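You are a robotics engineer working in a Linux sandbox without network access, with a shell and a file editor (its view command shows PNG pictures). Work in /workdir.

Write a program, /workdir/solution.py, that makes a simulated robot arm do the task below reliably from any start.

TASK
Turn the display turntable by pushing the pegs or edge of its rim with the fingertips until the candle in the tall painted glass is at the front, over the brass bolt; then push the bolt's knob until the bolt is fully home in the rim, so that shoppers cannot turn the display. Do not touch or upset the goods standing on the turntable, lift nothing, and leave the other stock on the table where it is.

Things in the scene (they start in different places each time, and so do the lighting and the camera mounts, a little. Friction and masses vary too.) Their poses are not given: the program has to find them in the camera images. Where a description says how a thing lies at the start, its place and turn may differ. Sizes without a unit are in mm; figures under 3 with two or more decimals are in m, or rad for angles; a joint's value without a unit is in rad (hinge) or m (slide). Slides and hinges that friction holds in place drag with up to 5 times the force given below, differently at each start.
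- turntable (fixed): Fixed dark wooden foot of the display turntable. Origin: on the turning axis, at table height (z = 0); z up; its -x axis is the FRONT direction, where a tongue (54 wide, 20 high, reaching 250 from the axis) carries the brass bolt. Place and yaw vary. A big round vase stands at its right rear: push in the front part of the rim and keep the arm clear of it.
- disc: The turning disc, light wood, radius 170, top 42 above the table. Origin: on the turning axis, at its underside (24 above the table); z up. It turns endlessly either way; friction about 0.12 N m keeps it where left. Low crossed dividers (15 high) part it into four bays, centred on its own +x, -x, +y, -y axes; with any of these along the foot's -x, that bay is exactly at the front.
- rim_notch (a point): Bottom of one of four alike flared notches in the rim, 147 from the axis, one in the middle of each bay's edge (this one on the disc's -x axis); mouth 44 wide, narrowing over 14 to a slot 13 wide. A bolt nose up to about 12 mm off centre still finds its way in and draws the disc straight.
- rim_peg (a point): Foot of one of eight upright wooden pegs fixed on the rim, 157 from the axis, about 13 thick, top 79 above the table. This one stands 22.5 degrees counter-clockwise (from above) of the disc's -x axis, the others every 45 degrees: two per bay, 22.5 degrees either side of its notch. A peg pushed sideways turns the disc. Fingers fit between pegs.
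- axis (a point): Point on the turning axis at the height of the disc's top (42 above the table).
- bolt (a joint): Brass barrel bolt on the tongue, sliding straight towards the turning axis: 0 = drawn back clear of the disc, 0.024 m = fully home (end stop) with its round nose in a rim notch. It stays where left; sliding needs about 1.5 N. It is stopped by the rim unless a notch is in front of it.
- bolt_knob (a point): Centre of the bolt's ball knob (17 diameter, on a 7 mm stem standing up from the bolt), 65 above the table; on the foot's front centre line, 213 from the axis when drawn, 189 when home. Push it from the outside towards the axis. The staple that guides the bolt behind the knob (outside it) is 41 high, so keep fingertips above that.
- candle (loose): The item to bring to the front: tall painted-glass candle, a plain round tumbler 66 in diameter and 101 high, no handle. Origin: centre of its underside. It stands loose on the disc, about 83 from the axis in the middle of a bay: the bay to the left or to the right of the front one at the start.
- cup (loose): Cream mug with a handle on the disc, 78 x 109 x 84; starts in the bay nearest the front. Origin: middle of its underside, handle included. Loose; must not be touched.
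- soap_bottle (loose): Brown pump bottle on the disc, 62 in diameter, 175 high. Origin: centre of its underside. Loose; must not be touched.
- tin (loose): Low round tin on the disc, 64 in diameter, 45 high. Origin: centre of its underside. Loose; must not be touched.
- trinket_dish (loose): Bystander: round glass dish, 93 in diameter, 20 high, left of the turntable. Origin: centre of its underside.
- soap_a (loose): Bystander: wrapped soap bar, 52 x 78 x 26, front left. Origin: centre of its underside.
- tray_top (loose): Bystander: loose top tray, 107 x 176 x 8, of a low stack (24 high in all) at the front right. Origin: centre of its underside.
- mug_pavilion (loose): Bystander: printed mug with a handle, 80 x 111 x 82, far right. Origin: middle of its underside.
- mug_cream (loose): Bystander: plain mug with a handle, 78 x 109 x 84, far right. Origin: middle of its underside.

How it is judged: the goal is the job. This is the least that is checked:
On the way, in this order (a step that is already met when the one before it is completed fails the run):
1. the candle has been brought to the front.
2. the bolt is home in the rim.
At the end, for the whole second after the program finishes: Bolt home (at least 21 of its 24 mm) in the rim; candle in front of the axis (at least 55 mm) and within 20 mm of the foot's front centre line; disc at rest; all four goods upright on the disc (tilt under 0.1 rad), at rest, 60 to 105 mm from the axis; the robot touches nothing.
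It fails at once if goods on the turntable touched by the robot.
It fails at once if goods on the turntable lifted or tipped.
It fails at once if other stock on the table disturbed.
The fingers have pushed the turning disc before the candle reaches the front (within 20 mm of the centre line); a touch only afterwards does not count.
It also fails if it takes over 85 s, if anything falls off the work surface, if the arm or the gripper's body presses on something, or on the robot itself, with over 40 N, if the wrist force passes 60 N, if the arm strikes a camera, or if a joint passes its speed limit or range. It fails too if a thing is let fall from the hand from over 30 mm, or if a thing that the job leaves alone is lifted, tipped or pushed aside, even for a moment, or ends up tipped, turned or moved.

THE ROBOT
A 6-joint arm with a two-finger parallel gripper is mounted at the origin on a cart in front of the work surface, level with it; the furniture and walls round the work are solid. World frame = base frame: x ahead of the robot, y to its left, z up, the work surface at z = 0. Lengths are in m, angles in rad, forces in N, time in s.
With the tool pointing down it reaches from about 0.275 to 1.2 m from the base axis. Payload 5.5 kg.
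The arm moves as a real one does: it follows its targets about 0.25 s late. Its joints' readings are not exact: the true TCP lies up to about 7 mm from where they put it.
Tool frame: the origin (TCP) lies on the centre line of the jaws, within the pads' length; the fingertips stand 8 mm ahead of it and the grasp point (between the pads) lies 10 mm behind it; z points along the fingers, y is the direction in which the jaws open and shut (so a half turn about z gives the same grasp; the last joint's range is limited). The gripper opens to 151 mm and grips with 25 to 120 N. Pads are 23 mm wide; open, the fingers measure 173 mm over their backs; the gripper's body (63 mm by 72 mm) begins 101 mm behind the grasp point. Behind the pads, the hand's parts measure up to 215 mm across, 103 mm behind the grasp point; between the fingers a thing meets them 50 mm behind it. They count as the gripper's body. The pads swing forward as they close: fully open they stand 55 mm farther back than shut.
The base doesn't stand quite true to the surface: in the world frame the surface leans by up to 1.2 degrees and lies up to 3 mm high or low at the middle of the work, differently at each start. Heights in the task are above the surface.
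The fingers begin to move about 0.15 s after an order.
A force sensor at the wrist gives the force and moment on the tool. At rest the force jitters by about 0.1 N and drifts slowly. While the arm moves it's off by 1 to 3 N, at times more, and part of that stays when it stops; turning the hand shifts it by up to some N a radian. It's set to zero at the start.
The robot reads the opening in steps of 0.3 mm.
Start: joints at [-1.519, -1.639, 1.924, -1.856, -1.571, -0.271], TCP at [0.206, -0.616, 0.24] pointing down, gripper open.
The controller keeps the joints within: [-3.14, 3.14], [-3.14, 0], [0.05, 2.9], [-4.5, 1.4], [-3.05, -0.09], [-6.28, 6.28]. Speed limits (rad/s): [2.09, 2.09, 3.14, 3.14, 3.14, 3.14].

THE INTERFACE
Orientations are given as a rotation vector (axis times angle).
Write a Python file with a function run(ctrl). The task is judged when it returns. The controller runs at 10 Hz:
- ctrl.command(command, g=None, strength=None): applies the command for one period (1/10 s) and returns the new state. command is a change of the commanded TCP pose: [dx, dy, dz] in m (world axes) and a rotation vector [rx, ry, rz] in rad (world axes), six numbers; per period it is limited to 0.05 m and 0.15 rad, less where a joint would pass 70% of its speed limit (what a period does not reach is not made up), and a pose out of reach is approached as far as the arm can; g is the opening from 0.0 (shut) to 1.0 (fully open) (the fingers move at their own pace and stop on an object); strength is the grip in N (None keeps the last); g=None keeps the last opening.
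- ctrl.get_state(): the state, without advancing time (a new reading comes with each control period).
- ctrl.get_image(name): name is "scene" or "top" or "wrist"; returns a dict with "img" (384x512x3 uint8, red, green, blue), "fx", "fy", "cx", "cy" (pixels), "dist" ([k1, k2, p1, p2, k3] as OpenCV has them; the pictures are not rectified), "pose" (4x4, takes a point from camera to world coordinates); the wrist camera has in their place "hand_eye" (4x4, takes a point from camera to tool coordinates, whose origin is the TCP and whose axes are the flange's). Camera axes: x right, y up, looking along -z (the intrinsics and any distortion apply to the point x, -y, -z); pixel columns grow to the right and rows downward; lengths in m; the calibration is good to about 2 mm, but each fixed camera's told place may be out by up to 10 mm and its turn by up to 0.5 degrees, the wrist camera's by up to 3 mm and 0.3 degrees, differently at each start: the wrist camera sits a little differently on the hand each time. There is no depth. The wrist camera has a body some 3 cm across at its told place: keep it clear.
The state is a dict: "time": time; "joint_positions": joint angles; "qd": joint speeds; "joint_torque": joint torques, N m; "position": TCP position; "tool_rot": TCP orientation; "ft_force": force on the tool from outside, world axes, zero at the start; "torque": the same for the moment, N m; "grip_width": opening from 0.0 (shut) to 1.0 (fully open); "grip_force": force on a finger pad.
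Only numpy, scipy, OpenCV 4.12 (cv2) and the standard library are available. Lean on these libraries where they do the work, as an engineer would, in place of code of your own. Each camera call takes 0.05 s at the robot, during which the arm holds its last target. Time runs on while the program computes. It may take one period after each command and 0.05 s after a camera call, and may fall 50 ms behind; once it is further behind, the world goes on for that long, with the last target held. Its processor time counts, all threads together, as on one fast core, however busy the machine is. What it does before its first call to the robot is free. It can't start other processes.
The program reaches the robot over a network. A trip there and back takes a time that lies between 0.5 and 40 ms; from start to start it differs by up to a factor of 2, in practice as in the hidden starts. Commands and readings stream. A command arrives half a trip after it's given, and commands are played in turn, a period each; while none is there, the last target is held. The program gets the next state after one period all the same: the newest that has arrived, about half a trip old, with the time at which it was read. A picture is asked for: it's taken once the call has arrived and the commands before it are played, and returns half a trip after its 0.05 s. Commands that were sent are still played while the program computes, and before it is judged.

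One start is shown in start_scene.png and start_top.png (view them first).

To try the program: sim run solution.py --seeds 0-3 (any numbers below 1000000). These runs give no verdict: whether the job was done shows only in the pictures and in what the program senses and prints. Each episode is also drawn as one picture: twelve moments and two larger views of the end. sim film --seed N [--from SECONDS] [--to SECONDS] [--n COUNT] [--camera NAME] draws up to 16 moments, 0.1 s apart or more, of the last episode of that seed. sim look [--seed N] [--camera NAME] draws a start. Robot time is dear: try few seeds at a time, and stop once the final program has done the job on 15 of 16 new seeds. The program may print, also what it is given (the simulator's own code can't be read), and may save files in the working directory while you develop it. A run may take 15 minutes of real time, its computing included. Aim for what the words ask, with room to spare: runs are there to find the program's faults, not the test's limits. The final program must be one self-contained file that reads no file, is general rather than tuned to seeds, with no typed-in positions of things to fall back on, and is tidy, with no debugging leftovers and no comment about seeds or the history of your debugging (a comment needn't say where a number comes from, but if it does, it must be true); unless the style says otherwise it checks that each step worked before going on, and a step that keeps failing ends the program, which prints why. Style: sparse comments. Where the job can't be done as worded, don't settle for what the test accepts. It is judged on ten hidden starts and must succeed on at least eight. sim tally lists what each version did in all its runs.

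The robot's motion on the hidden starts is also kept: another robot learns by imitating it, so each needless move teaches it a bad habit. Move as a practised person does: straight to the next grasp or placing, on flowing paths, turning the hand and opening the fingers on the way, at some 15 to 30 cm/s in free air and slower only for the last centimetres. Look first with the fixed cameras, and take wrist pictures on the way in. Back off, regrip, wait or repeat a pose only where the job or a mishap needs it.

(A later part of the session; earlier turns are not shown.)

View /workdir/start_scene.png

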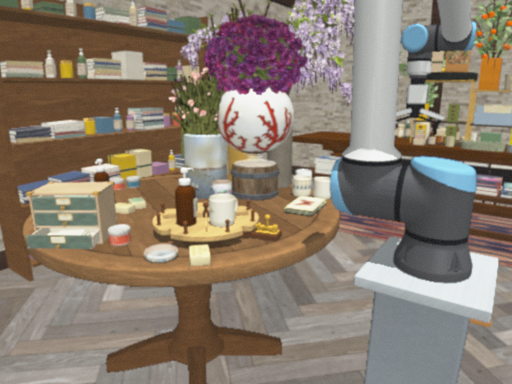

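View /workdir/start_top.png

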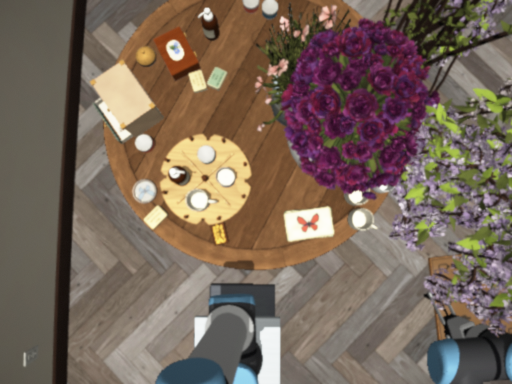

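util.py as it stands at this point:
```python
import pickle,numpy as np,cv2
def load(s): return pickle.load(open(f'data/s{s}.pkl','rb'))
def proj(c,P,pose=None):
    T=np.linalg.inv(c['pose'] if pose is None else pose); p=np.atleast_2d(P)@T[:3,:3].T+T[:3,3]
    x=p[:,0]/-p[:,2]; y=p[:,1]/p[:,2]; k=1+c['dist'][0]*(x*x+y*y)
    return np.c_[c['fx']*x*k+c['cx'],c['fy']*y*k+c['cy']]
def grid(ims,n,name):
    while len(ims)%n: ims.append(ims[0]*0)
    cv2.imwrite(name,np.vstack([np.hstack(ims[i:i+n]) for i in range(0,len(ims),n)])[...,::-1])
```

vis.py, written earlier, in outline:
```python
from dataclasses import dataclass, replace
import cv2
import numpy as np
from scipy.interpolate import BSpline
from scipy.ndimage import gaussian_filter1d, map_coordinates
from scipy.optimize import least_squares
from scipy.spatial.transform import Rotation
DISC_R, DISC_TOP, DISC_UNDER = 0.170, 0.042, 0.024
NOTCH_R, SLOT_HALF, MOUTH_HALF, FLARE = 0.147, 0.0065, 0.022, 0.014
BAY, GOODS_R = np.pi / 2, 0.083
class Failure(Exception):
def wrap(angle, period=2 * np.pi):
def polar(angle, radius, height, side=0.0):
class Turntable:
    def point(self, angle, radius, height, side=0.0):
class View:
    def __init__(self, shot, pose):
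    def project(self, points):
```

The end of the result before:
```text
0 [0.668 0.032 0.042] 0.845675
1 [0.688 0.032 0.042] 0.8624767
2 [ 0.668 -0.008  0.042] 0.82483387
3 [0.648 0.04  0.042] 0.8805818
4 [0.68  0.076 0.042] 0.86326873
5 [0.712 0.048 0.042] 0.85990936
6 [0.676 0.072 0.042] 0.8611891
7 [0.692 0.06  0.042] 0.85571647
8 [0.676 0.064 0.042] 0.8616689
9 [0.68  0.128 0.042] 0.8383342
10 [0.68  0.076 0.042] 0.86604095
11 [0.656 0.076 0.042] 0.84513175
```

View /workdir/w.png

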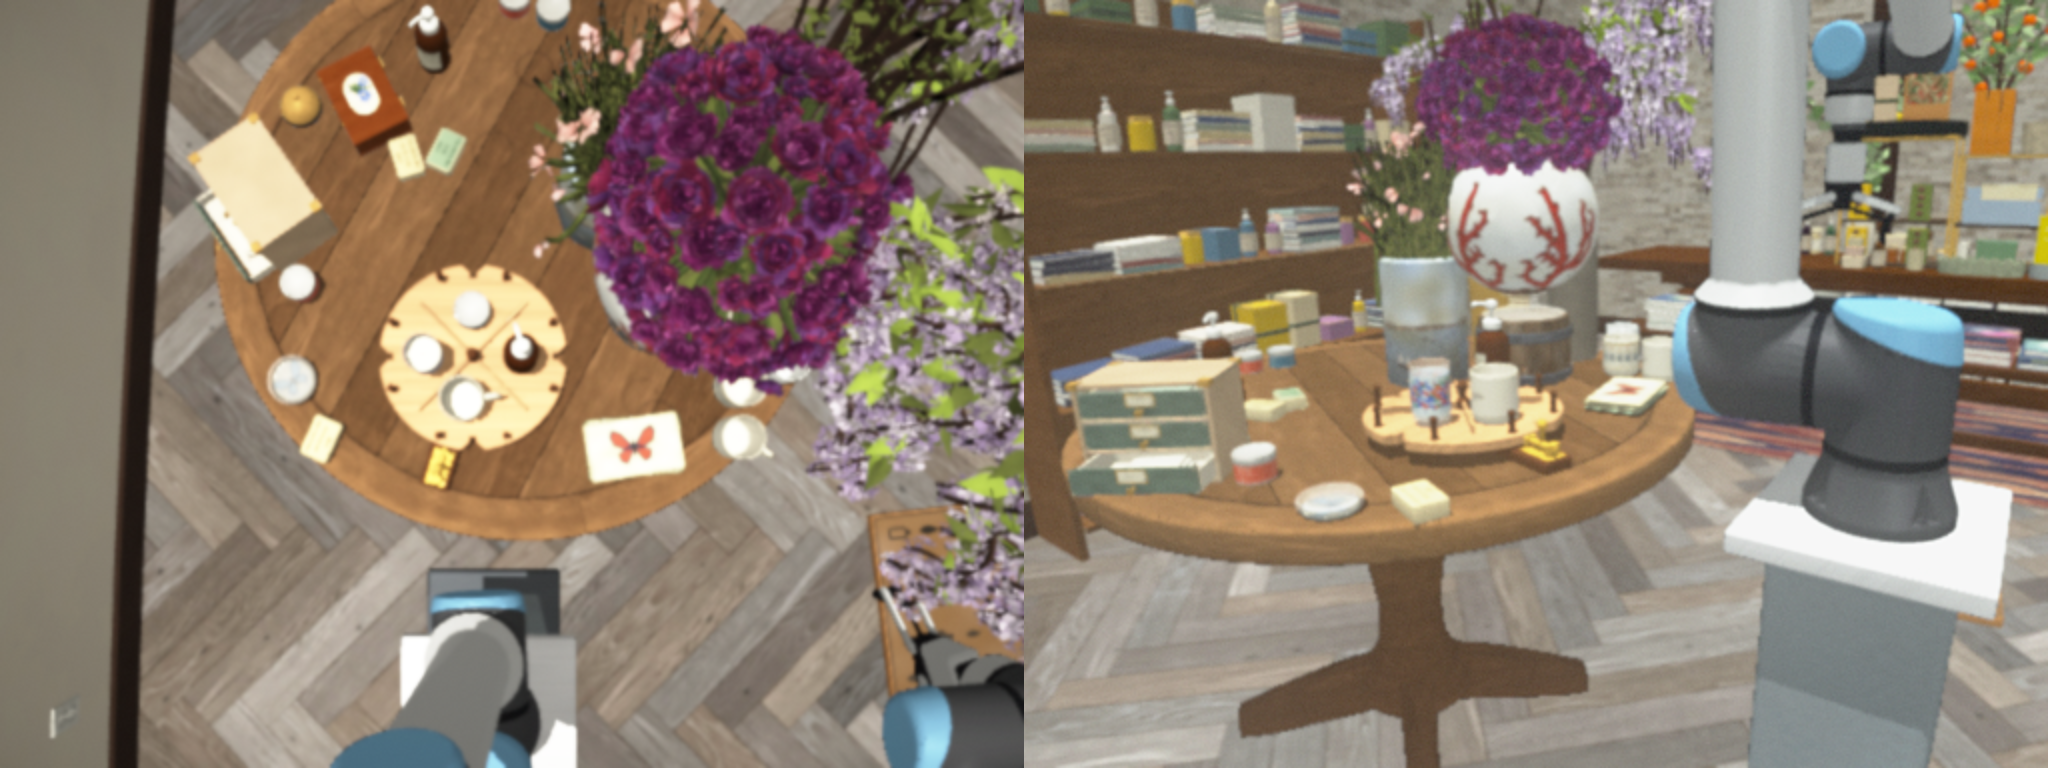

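```bash
cd /workdir; cat >> vis.py <<'E'

    def sees(self, points, margin=3):
        uv = self.project(points)
        return ((uv > margin) & (uv < np.array(self.rgb.shape[1::-1]) - 1 - margin)).all(-1)


def rim_outline():
    """Points (x, y) round the disc's edge, notches included, and their outward normals."""
    a = np.radians(np.linspace(11, 79, 24))
    normals = [np.c_[np.cos(a), np.sin(a)]]
    points = [DISC_R * normals[0]]
    for s in (-1, 1):
        mouth = np.array([DISC_R, s * MOUTH_HALF])
        throat = np.array([DISC_R - FLARE, s * SLOT_HALF])
        dx, dy = (mouth - throat) / np.linalg.norm(mouth - throat)
        points.append(throat + np.linspace(0.15, 0.75, 6)[:, None] * (mouth - throat))
        normals.append(np.tile([s * dy, -s * dx], (6, 1)))
    quarters = np.arange(4)[:, None] * BAY
    return [polar(quarters, v[:, 0], 0.0, v[:, 1]).reshape(-1, 3)[:, :2]
            for v in (np.vstack(points), np.vstack(normals))]


RIM, RIM_NORMAL = rim_outline()


def find_edges(view, points, normals, reach, shade):
    """Strongest light-to-dark step along each normal: pixel, pixel normal, and whether it is clear."""
    uv = view.project(points)
    along = view.project(points + 0.001 * np.cross(normals, [0, 0, 1])) - uv
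    across = along[:, ::-1] * [1, -1] / np.linalg.norm(along, axis=1, keepdims=True)
    steps = np.arange(-reach - 3, reach + 3.1, 0.5)
    lines = (uv[:, None] + steps[:, None] * across[:, None]).astype(np.float32)
    profile = shade(cv2.remap(view.rgb, lines, None, cv2.INTER_LINEAR))
    drop = -gaussian_filter1d(profile, 1.5, axis=1, order=1)
    rows, k = np.arange(len(uv)), drop[:, 6:-6].argmax(1) + 6
    before, peak, after = (drop[rows, k + i] for i in (-1, 0, 1))
    shift = np.clip((after - before) / np.maximum(4 * peak - 2 * before - 2 * after, 1e-6), -1, 1)
    inner, outer = profile[rows, k - 5], profile[rows, k + 5]
    inside = ((lines > 0) & (lines < np.array(view.rgb.shape[1::-1]) - 1)).all((1, 2))
    clear = inside & (inner > 1.25 * outer) & (inner - outer > 20)
    return uv + (steps[k] + 0.5 * shift)[:, None] * across, across, clear


def green(rgb):
    return rgb[..., 1]


def brass(rgb):
    return np.maximum(rgb[..., 1] - rgb[..., 2], 0)


def fit_disc(view, table, reaches, slack):
    """Fit the disc's outline to a picture. slack: the likely error of x, y, z, lean x, lean y, turn."""
    prior = np.r_[table.origin, table.lean, table.bay]

    def model(x):
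        p = prior + x * slack
        return replace(table, origin=p[:3], lean=p[3:5], bay=p[5])

    x = np.zeros(6)
    for reach in reaches:
        now = model(x)
        top = now.point(now.bay, RIM[:, 0], DISC_TOP, RIM[:, 1])
        normals = polar(now.bay, RIM_NORMAL[:, 0], 0.0, RIM_NORMAL[:, 1])
        height = np.where(((view.eye - top) * normals).sum(1) > 0, DISC_UNDER, DISC_TOP)
        points = now.point(now.bay, RIM[:, 0], height, RIM[:, 1])
        edge, across, clear = find_edges(view, points, normals, reach, green)

        def misses(x):
            t = model(x)
            uv = view.project(t.point(t.bay, RIM[:, 0], height, RIM[:, 1]))
            return ((uv - edge) * across).sum(1)[clear]

        x = least_squares(lambda x: np.r_[misses(x), 0.3 * x], x, loss="cauchy",
                          f_scale=reach / 6, max_nfev=8).x
    return model(x), int((np.abs(misses(x)) < 1).sum())


def survey(top):
    cell, half = 0.004, 50
    ground = np.stack(np.broadcast_arrays(np.arange(0.15, 1.25, cell)[:, None],
                                          np.arange(-0.65, 0.65, cell), DISC_TOP), -1)
    r = cell * np.hypot(*np.mgrid[-half:half + 1, -half:half + 1])
    score = cv2.matchTemplate(green(top.colour(ground)).copy(), np.float32(r < DISC_R),
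                              cv2.TM_CCOEFF_NORMED, mask=np.float32((r > 0.125) & (r < 0.2)))
    score = np.nan_to_num(score, posinf=0)
    i, j = np.unravel_index(score.argmax(), score.shape)
    if score[i, j] < 0.5:
        raise Failure("the top camera does not show the turntable")
    table = Turntable(ground[i + half, j + half] * [1, 1, 0], np.zeros(2))

    angles = np.radians(np.arange(360.0))
    ring = green(top.colour(table.point(angles[:, None], np.linspace(0.158, 0.168, 4), DISC_TOP)))
    table.bay = angles[gaussian_filter1d(ring.reshape(4, 90, -1).mean((0, 2)), 3, mode="wrap").argmin()]
    table, n = fit_disc(top, table, (3, 2), np.array([0.005, 0.005, 1e-5, 1e-5, 1e-5, 0.05]))

    ring = brass(top.colour(table.point(angles[:, None], np.linspace(0.19, 0.24, 8), 0.03)))
    ring = gaussian_filter1d(ring.mean(1), 3, mode="wrap")
    table.front = angles[90 + ring[90:270].argmax()]
    print(n,np.sort(ring)[[-1,-20]].round())
    return table
E
python3 - <<'E'
from util import *; from vis import *
d=load(0)
def ray(n,u,v):
    V=View(d[n],d[n]['pose']); return V.eye,V.axes@np.r_[(np.array([u,v])-V.centre)/V.focal,1]
def tri(a,b):
    t=np.linalg.lstsq(np.c_[a[1],-b[1]],b[0]-a[0],rcond=None)[0]; return a[0]+t[0]*a[1],t
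P,t=tri(ray('top',372,103),ray('scene',247,50));print('bouquet',P,t[1]*50/373)
e,r=ray('scene',249,112);print('vase',e+r*t[1]*1.05,37/373*t[1]*1.05)
ims=[];ims2=[]
for s in range(12):
    d=load(s); v=View(d['top'],d['top']['pose']); sc=View(d['scene'],d['scene']['pose'])
    T=survey(v); b=T.front+wrap(T.bay-T.front,BAY)
    dark=[]
    for k in range(4):
        a=np.linspace(0,6.28,24)[:,None]
        c=T.point(b+k*BAY,GOODS_R,0)
        col=v.colour(c+polar(a,np.linspace(.008,.028,5),.11))
        dark.append((col[...,1]<0.5*np.median(v.colour(T.point(a,.135,DISC_TOP))[...,1])).mean())
    print(s,T.origin.round(3),np.degrees([T.front-np.pi,b-T.front]).round(1),np.round(dark,2))
    im=cv2.resize(d['top']['img'],None,fx=3,fy=3)
    for p in v.project(np.vstack([T.point(T.bay,RIM[:,0],DISC_TOP,RIM[:,1]),T.point(T.front,np.array([.18,.213,.25]),.03)])): cv2.circle(im,tuple(((p+.5)*3).astype(int)),1,(0,0,255),-1)
    ims.append(im[340:790,440:890])
grid(ims,4,'t.png')
E
```

View /workdir/t.png

```text
bouquet [ 0.7814058  -0.31308016  0.55894047] 0.19669433358218646
vase [ 0.76406517 -0.32971269  0.3173185 ] 0.1528314971933589
133 [106.  44.]
0 [0.67  0.033 0.   ] [-17.  17.] [0.   0.35 0.   0.  ]
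141 [101.  42.]
1 [0.689 0.031 0.   ] [16.  -7.4] [0.   0.   0.   0.56]
106 [106.  43.]
2 [ 0.67  -0.011  0.   ] [-15.  -32.3] [0.   0.   0.   0.42]
132 [107.  41.]
3 [0.649 0.042 0.   ] [  3.  -25.4] [0.  0.3 0.  0. ]
137 [115.  49.]
4 [0.681 0.078 0.   ] [-15. -24.] [0.   0.36 0.   0.02]
136 [117.  51.]
5 [0.711 0.05  0.   ] [ -8.  -33.6] [0.   0.   0.   0.57]
138 [104.  43.]
6 [0.678 0.073 0.   ] [ -4.  -12.8] [0.   0.   0.   0.57]
134 [112.  44.]
7 [0.691 0.062 0.   ] [-9.  23.7] [0.   0.44 0.   0.  ]
130 [119.  50.]
8 [0.677 0.065 0.   ] [10.  -9.7] [0.   0.   0.   0.51]
135 [114.  48.]
9 [0.678 0.129 0.   ] [ 9.  31.4] [0.   0.57 0.   0.  ]
138 [112.  48.]
10 [0.681 0.077 0.   ] [-12.   25.2] [0.   0.   0.   0.45]
137 [98. 38.]
11 [0.654 0.076 0.   ] [-17.  -26.7] [0.   0.   0.   0.48]
```

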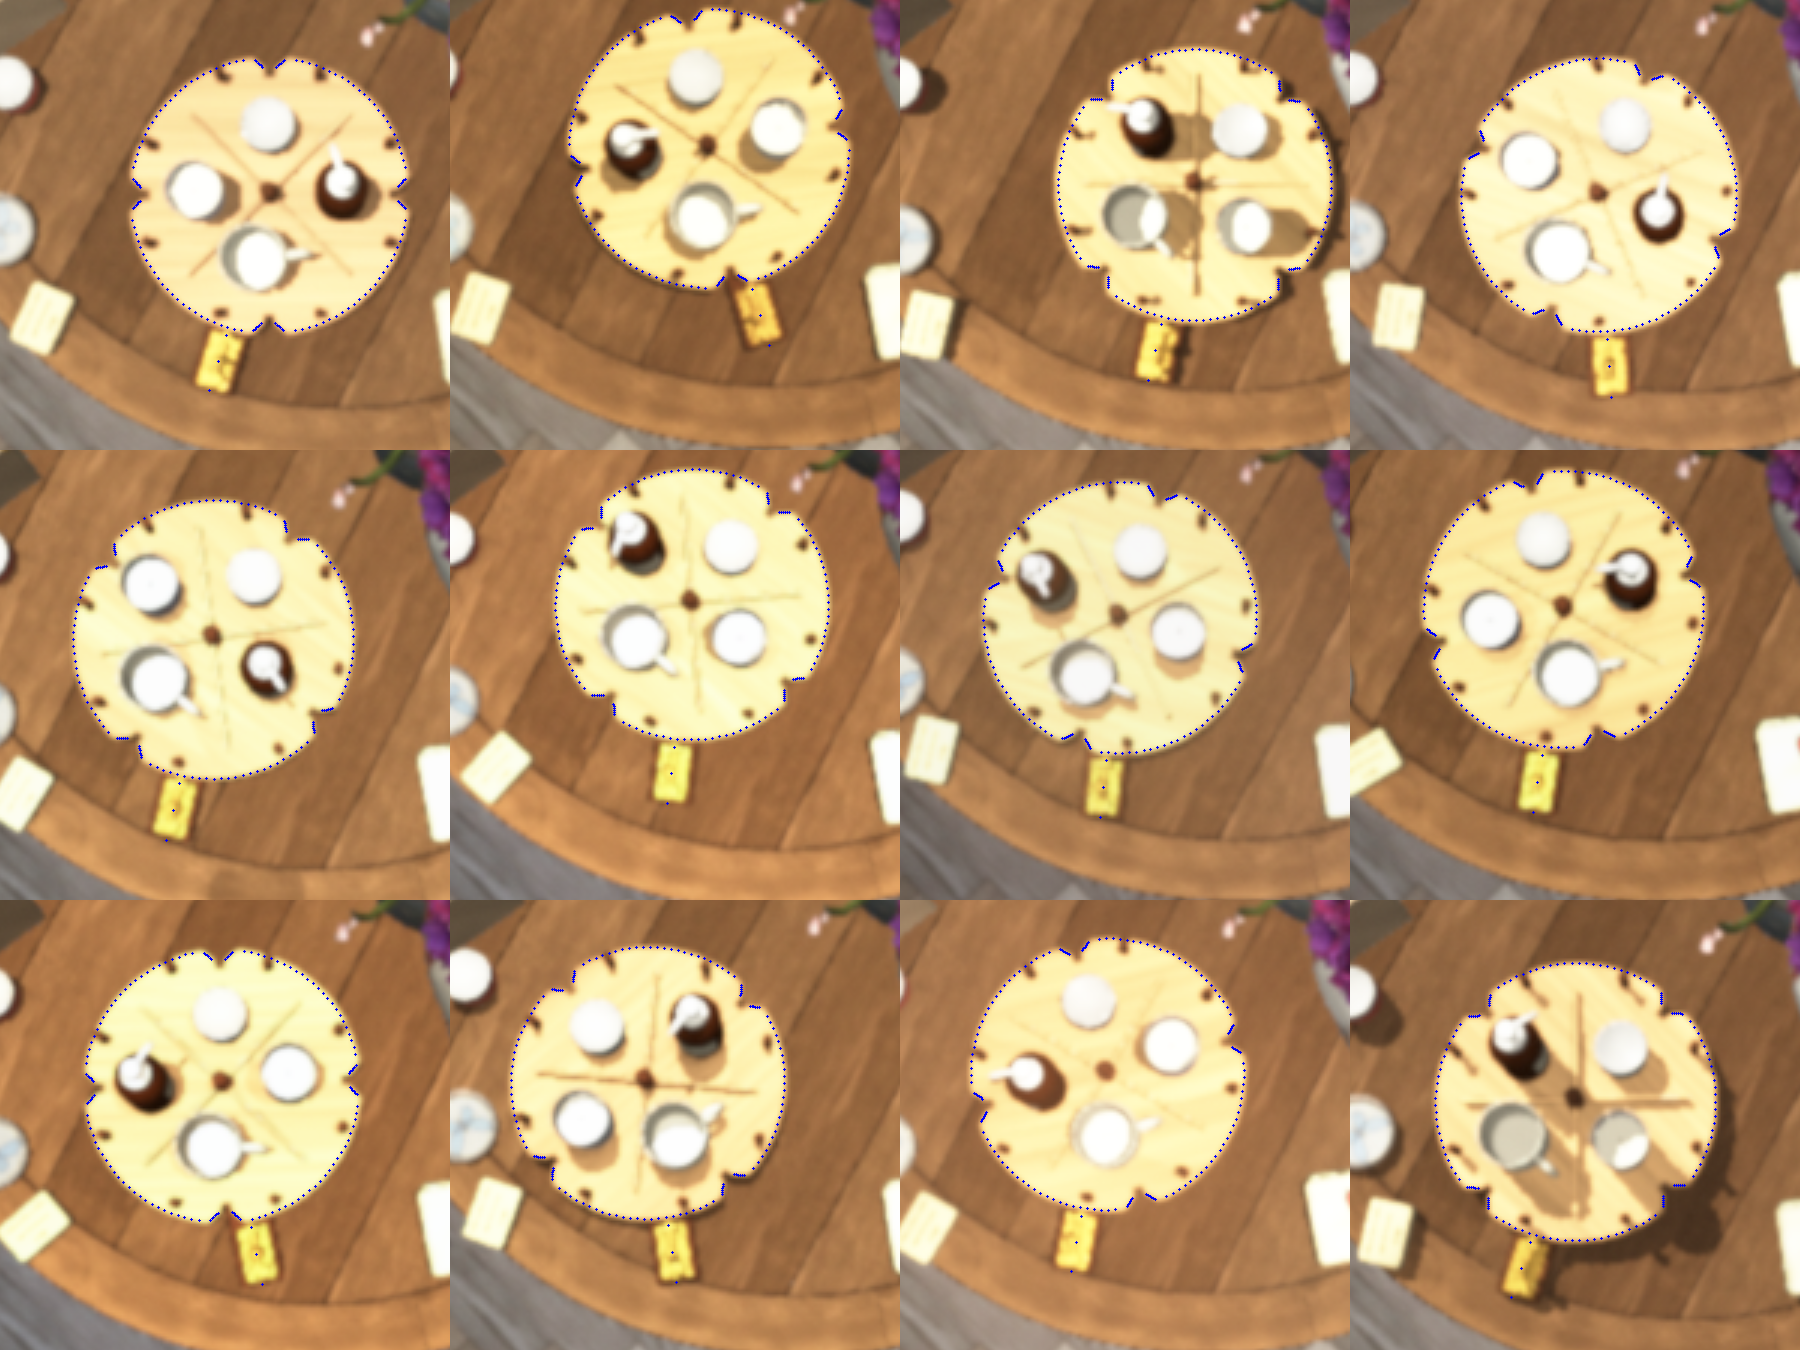

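```bash
cd /workdir; sed -i '/print(n,np.sort/d' vis.py; cp vis.py probe.py; cat >> probe.py <<'E'
import pickle
def down(yaw): return Rotation.from_euler("xz",[np.pi,yaw])
def pose(s):
    T=np.eye(4);T[:3,:3]=Rotation.from_rotvec(s['tool_rot']).as_matrix();T[:3,3]=s['position'];return T
def run(ctrl):
    sh=ctrl.get_image('top'); top=View(sh,sh['pose']); T=survey(top); T0=T
    s=ctrl.get_state(); x=pose(s)[:3,0]; cur=np.r_[s['position'],np.arctan2(x[1],x[0])]
    log=[];pics=[]
    def pic(tag):
        a=ctrl.get_state(); im=ctrl.get_image('wrist'); b=ctrl.get_state(); pics.append((tag,a,im,b)); return View(im,pose(b)@im['hand_eye'])
    def step(p):
        nonlocal cur
        d=p-cur; s=ctrl.command(np.r_[d[:3],0,0,d[3]],g=0,strength=25); cur=p; log.append((p,s)); return s
    def P(a,r,h): return np.r_[T.point(a,r,h+.008),a-np.pi]
    def go(f,n,every=0,tag=''):
        for i in range(1,n+1):
            u=i/n; s=step(f(u*u*(3-2*u)))
            if every and i%every==0: pic(tag)
    def line(p,n,*k):
        a=cur.copy(); go(lambda u:a+u*(p-a),n,*k)
    def wait(n):
        for _ in range(n): step(cur)
    b=T.front+wrap(T.bay-T.front,BAY)
    g=[green(top.colour(T.point(b+k*BAY,GOODS_R,0)+polar(np.linspace(0,6.28,24)[:,None],np.linspace(.008,.028,5),.11))).mean() for k in (1,-1)]
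    side=1 if g[0]>g[1] else -1
    T.bay=b+side*BAY
    off=np.radians(-67.5 if side>0 else 22.5)
    a0=T.bay+off+side*np.radians(17)
    line(P(np.pi,.22,.2),30); line(P(a0,.16,.15),14,3,'app'); wait(6); v=pic('still')
    T,n=fit_disc(v,T,(24,8,3),np.array([.01,.01,.005,.012,.012,.02])); print(n,T0,T)
    line(P(a0,.16,.055),12,3,'desc'); wait(6); v=pic('still')
    T2,n=fit_disc(v,T,(8,3),np.array([.01,.01,.005,.012,.012,.02])); print(n,T2)
    a1=T.front+off+side*np.radians(7)
    go(lambda u:P(a0+u*(a1-a0),.16,.055),36,6,'push'); wait(6); pic('end')
    a2=a1+side*.05
    line(P(a2,.17,.1),6);line(P(T.front,.25,.09),12,4,'toknob');line(P(T.front,.245,.054),6);wait(5);pic('knob')
    f0=ctrl.get_state()['ft_force']
    for r in np.arange(.244,.198,-.001):
        s=step(P(T.front,r,.054)); f=(s['ft_force']-f0)@polar(T.front,1,0)
        print(round(r,4),np.linalg.norm((s['position']-T.point(0,0,.062))[:2]).round(4),f.round(1))
        if f>14: break
    line(P(T.front,.225,.054),2);wait(4);pic('home');line(P(T.front,.24,.14),8);wait(4);pic('up')
    pickle.dump((log,pics,vars(T),vars(T0)),open('data/p_%.5f.pkl'%sh['pose'][0][3],'wb'))
E
sim run probe.py --seeds 0-1; ls pics data
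```

```text
seed 0: ran (23.07 s)
  peaks (forces smoothed over 0.04 s; joint_speed as a share of its limit): {'wrist_N': 32.66, 'joint_speed': 0.53}
  printed:
    52 Turntable(origin=array([6.69888037e-01, 3.30434568e-02, 5.66383778e-07]), lean=array([ 1.30487239e-08, -3.63587650e-08]), bay=np.float64(1.5702726155878084), front=np.float64(2.8448866807507573)) Turntable(origin=array([0.66631604, 0.03530861, 0.01001094]), lean=array([ 0.01435424, -0.00933977]), bay=np.float64(1.5838459776601814), front=np.float64(2.8448866807507573))
    39 Turntable(origin=array([0.6657658 , 0.03417746, 0.00837884]), lean=array([ 0.05385013, -0.0145591 ]), bay=np.float64(1.5724413201495946), front=np.float64(2.8448866807507573))
    0.244 0.245 0.1
    0.243 0.2448 0.1
    0.242 0.2442 0.2
    0.241 0.2434 0.4
    0.24 0.2425 0.1
    0.239 0.2416 0.2
    0.238 0.2406 0.2
    0.237 0.2396 0.8
    0.236 0.2386 0.2
    0.235 0.2376 0.3
    0.234 0.2366 0.7
    0.233 0.2356 0.2
    0.232 0.2346 -0.3
    0.231 0.2336 0.1
    0.23 0.2326 -0.1
    0.229 0.2317 0.0
    0.228 0.2307 2.6
    0.227 0.2301 5.9
    0.226 0.2291 5.7
    0.225 0.2281 5.9
    0.224 0.2271 6.3
    0.223 0.2261 6.0
    0.222 0.2251 6.0
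    0.221 0.2241 6.0
    0.22 0.2231 5.8
    0.219 0.2221 5.7
    0.218 0.2211 5.2
    0.217 0.2201 5.5
    0.216 0.2191 5.7
    0.215 0.2181 6.0
    0.214 0.2171 5.5
    0.213 0.2161 6.0
    0.212 0.2151 5.9
    0.211 0.2143 8.5
    0.21 0.2133 7.6
    0.209 0.2123 8.4
    0.208 0.2114 8.7
    0.207 0.2103 7.3
    0.206 0.2092 5.7
    0.205 0.2082 6.1
    0.204 0.2075 12.3
    0.203 0.207 20.5
seed 1: ran (23.0 s)
  peaks (forces smoothed over 0.04 s; joint_speed as a share of its limit): {'wrist_N': 27.8, 'joint_speed': 0.51}
  printed:
    63 Turntable(origin=array([6.88976640e-01, 3.12356651e-02, 4.18250015e-07]), lean=array([ 1.01229674e-08, -2.01698926e-08]), bay=np.float64(4.863238497547377), front=np.float64(3.420845333908886)) Turntable(origin=array([0.69636254, 0.01615827, 0.00466223]), lean=array([-0.00652842,  0.03730753]), bay=np.float64(4.862266985058273), front=np.float64(3.420845333908886))
    53 Turntable(origin=array([0.69705971, 0.01490083, 0.00389519]), lean=array([0.0197636 , 0.02532145]), bay=np.float64(4.847812739309134), front=np.float64(3.420845333908886))
    0.244 0.2449 0.2
    0.243 0.2446 0.2
    0.242 0.2441 0.4
    0.241 0.2433 0.2
    0.24 0.2424 0.7
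    0.239 0.2414 0.8
    0.238 0.2405 0.4
    0.237 0.2395 0.5
    0.236 0.2385 0.4
    0.235 0.2375 0.6
    0.234 0.2365 0.1
    0.233 0.2355 0.3
    0.232 0.2345 0.2
    0.231 0.2335 0.3
    0.23 0.2325 0.5
    0.229 0.2315 0.4
    0.228 0.2305 0.5
    0.227 0.2297 3.5
    0.226 0.2287 3.3
    0.225 0.2277 3.1
    0.224 0.2267 3.4
    0.223 0.2257 3.1
    0.222 0.2247 2.9
    0.221 0.2237 2.8
    0.22 0.2227 3.2
    0.219 0.2217 3.1
    0.218 0.2207 3.1
    0.217 0.2197 3.0
    0.216 0.2187 3.4
    0.215 0.2177 3.7
    0.214 0.2167 3.2
    0.213 0.2157 3.4
    0.212 0.2147 3.2
    0.211 0.2137 3.3
    0.21 0.2128 5.5
    0.209 0.212 8.1
    0.208 0.2109 7.3
    0.207 0.2099 6.0
    0.206 0.2087 2.8
    0.205 0.2077 4.4
    0.204 0.2069 8.8
    0.203 0.2063 16.9
seed 0 drawn, picture: /workdir/pics/film_14_0.png
seed 1 drawn, picture: /workdir/pics/film_14_1.png
2 run
data:
p_0.49858.pkl
p_0.51649.pkl
s0.pkl
s1.pkl
s10.pkl
s11.pkl
s2.pkl
s3.pkl
s4.pkl
s5.pkl
s6.pkl
s7.pkl
s8.pkl
s9.pkl
seeds.txt

pics:
film_14_0.png
film_14_1.png
```

View /workdir/pics/film_14_1.png

```bash
cd /workdir; python3 - <<'E'
from util import *; from probe import *
for f,o in (('0.49858','t.png'),('0.51649','s.png')):
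    log,pics,T,T0=pickle.load(open(f'data/p_{f}.pkl','rb'))
    print([(i,p[0],round(p[1]['time'],3),round(p[3]['time']-p[1]['time'],3)) for i,p in enumerate(pics)])
    grid([pics[i][2]['img'] for i in (0,1,4,6,9,11,12,13,16,17,18,19,20,21,22)],4,o)
E
```

View /workdir/t.png

View /workdir/s.png

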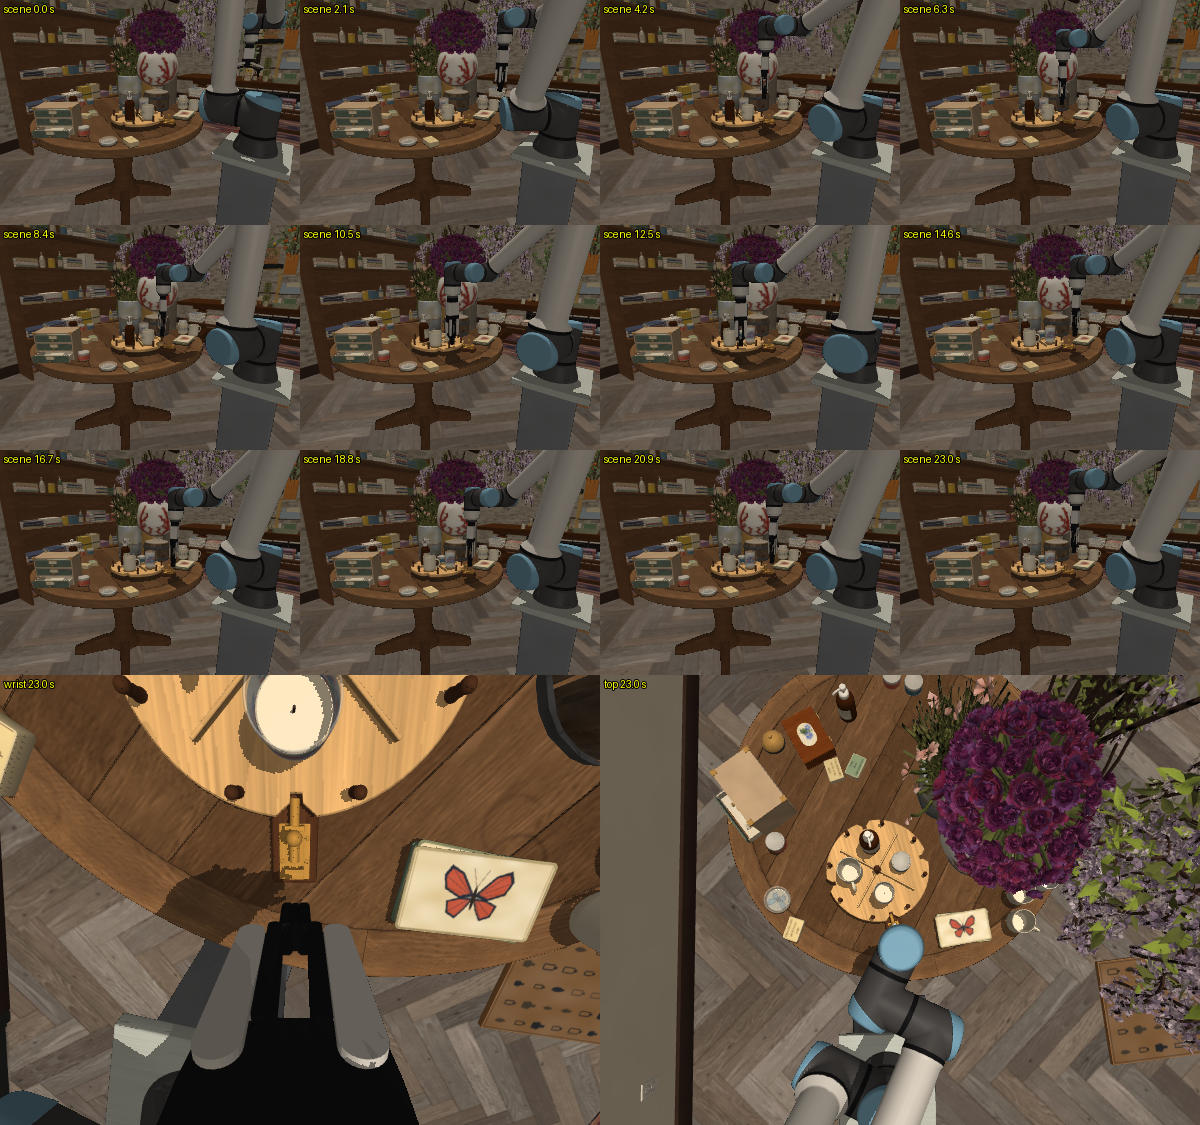

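```text
[(0, 'app', 3.367, 0.083), (1, 'app', 3.75, 0.075), (2, 'app', 4.125, 0.075), (3, 'app', 4.5, 0.075), (4, 'still', 5.375, 0.083), (5, 'desc', 5.758, 0.075), (6, 'desc', 6.133, 0.075), (7, 'desc', 6.508, 0.075), (8, 'desc', 6.883, 0.083), (9, 'still', 7.567, 0.083), (10, 'push', 8.25, 0.075), (11, 'push', 8.925, 0.075), (12, 'push', 9.6, 0.075), (13, 'push', 10.275, 0.083), (14, 'push', 10.958, 0.075), (15, 'push', 11.633, 0.075), (16, 'end', 12.308, 0.075), (17, 'toknob', 13.383, 0.083), (18, 'toknob', 13.867, 0.083), (19, 'toknob', 14.35, 0.075), (20, 'knob', 15.525, 0.075), (21, 'home', 20.4, 0.075), (22, 'up', 21.675, 0.083)]
[(0, 'app', 3.367, 0.075), (1, 'app', 3.742, 0.075), (2, 'app', 4.117, 0.075), (3, 'app', 4.492, 0.075), (4, 'still', 5.367, 0.075), (5, 'desc', 5.742, 0.075), (6, 'desc', 6.117, 0.075), (7, 'desc', 6.492, 0.075), (8, 'desc', 6.867, 0.075), (9, 'still', 7.542, 0.075), (10, 'push', 8.217, 0.075), (11, 'push', 8.892, 0.075), (12, 'push', 9.567, 0.075), (13, 'push', 10.242, 0.075), (14, 'push', 10.917, 0.075), (15, 'push', 11.592, 0.075), (16, 'end', 12.267, 0.075), (17, 'toknob', 13.342, 0.075), (18, 'toknob', 13.817, 0.075), (19, 'toknob', 14.292, 0.075), (20, 'knob', 15.467, 0.075), (21, 'home', 20.342, 0.075), (22, 'up', 21.617, 0.075)]
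```

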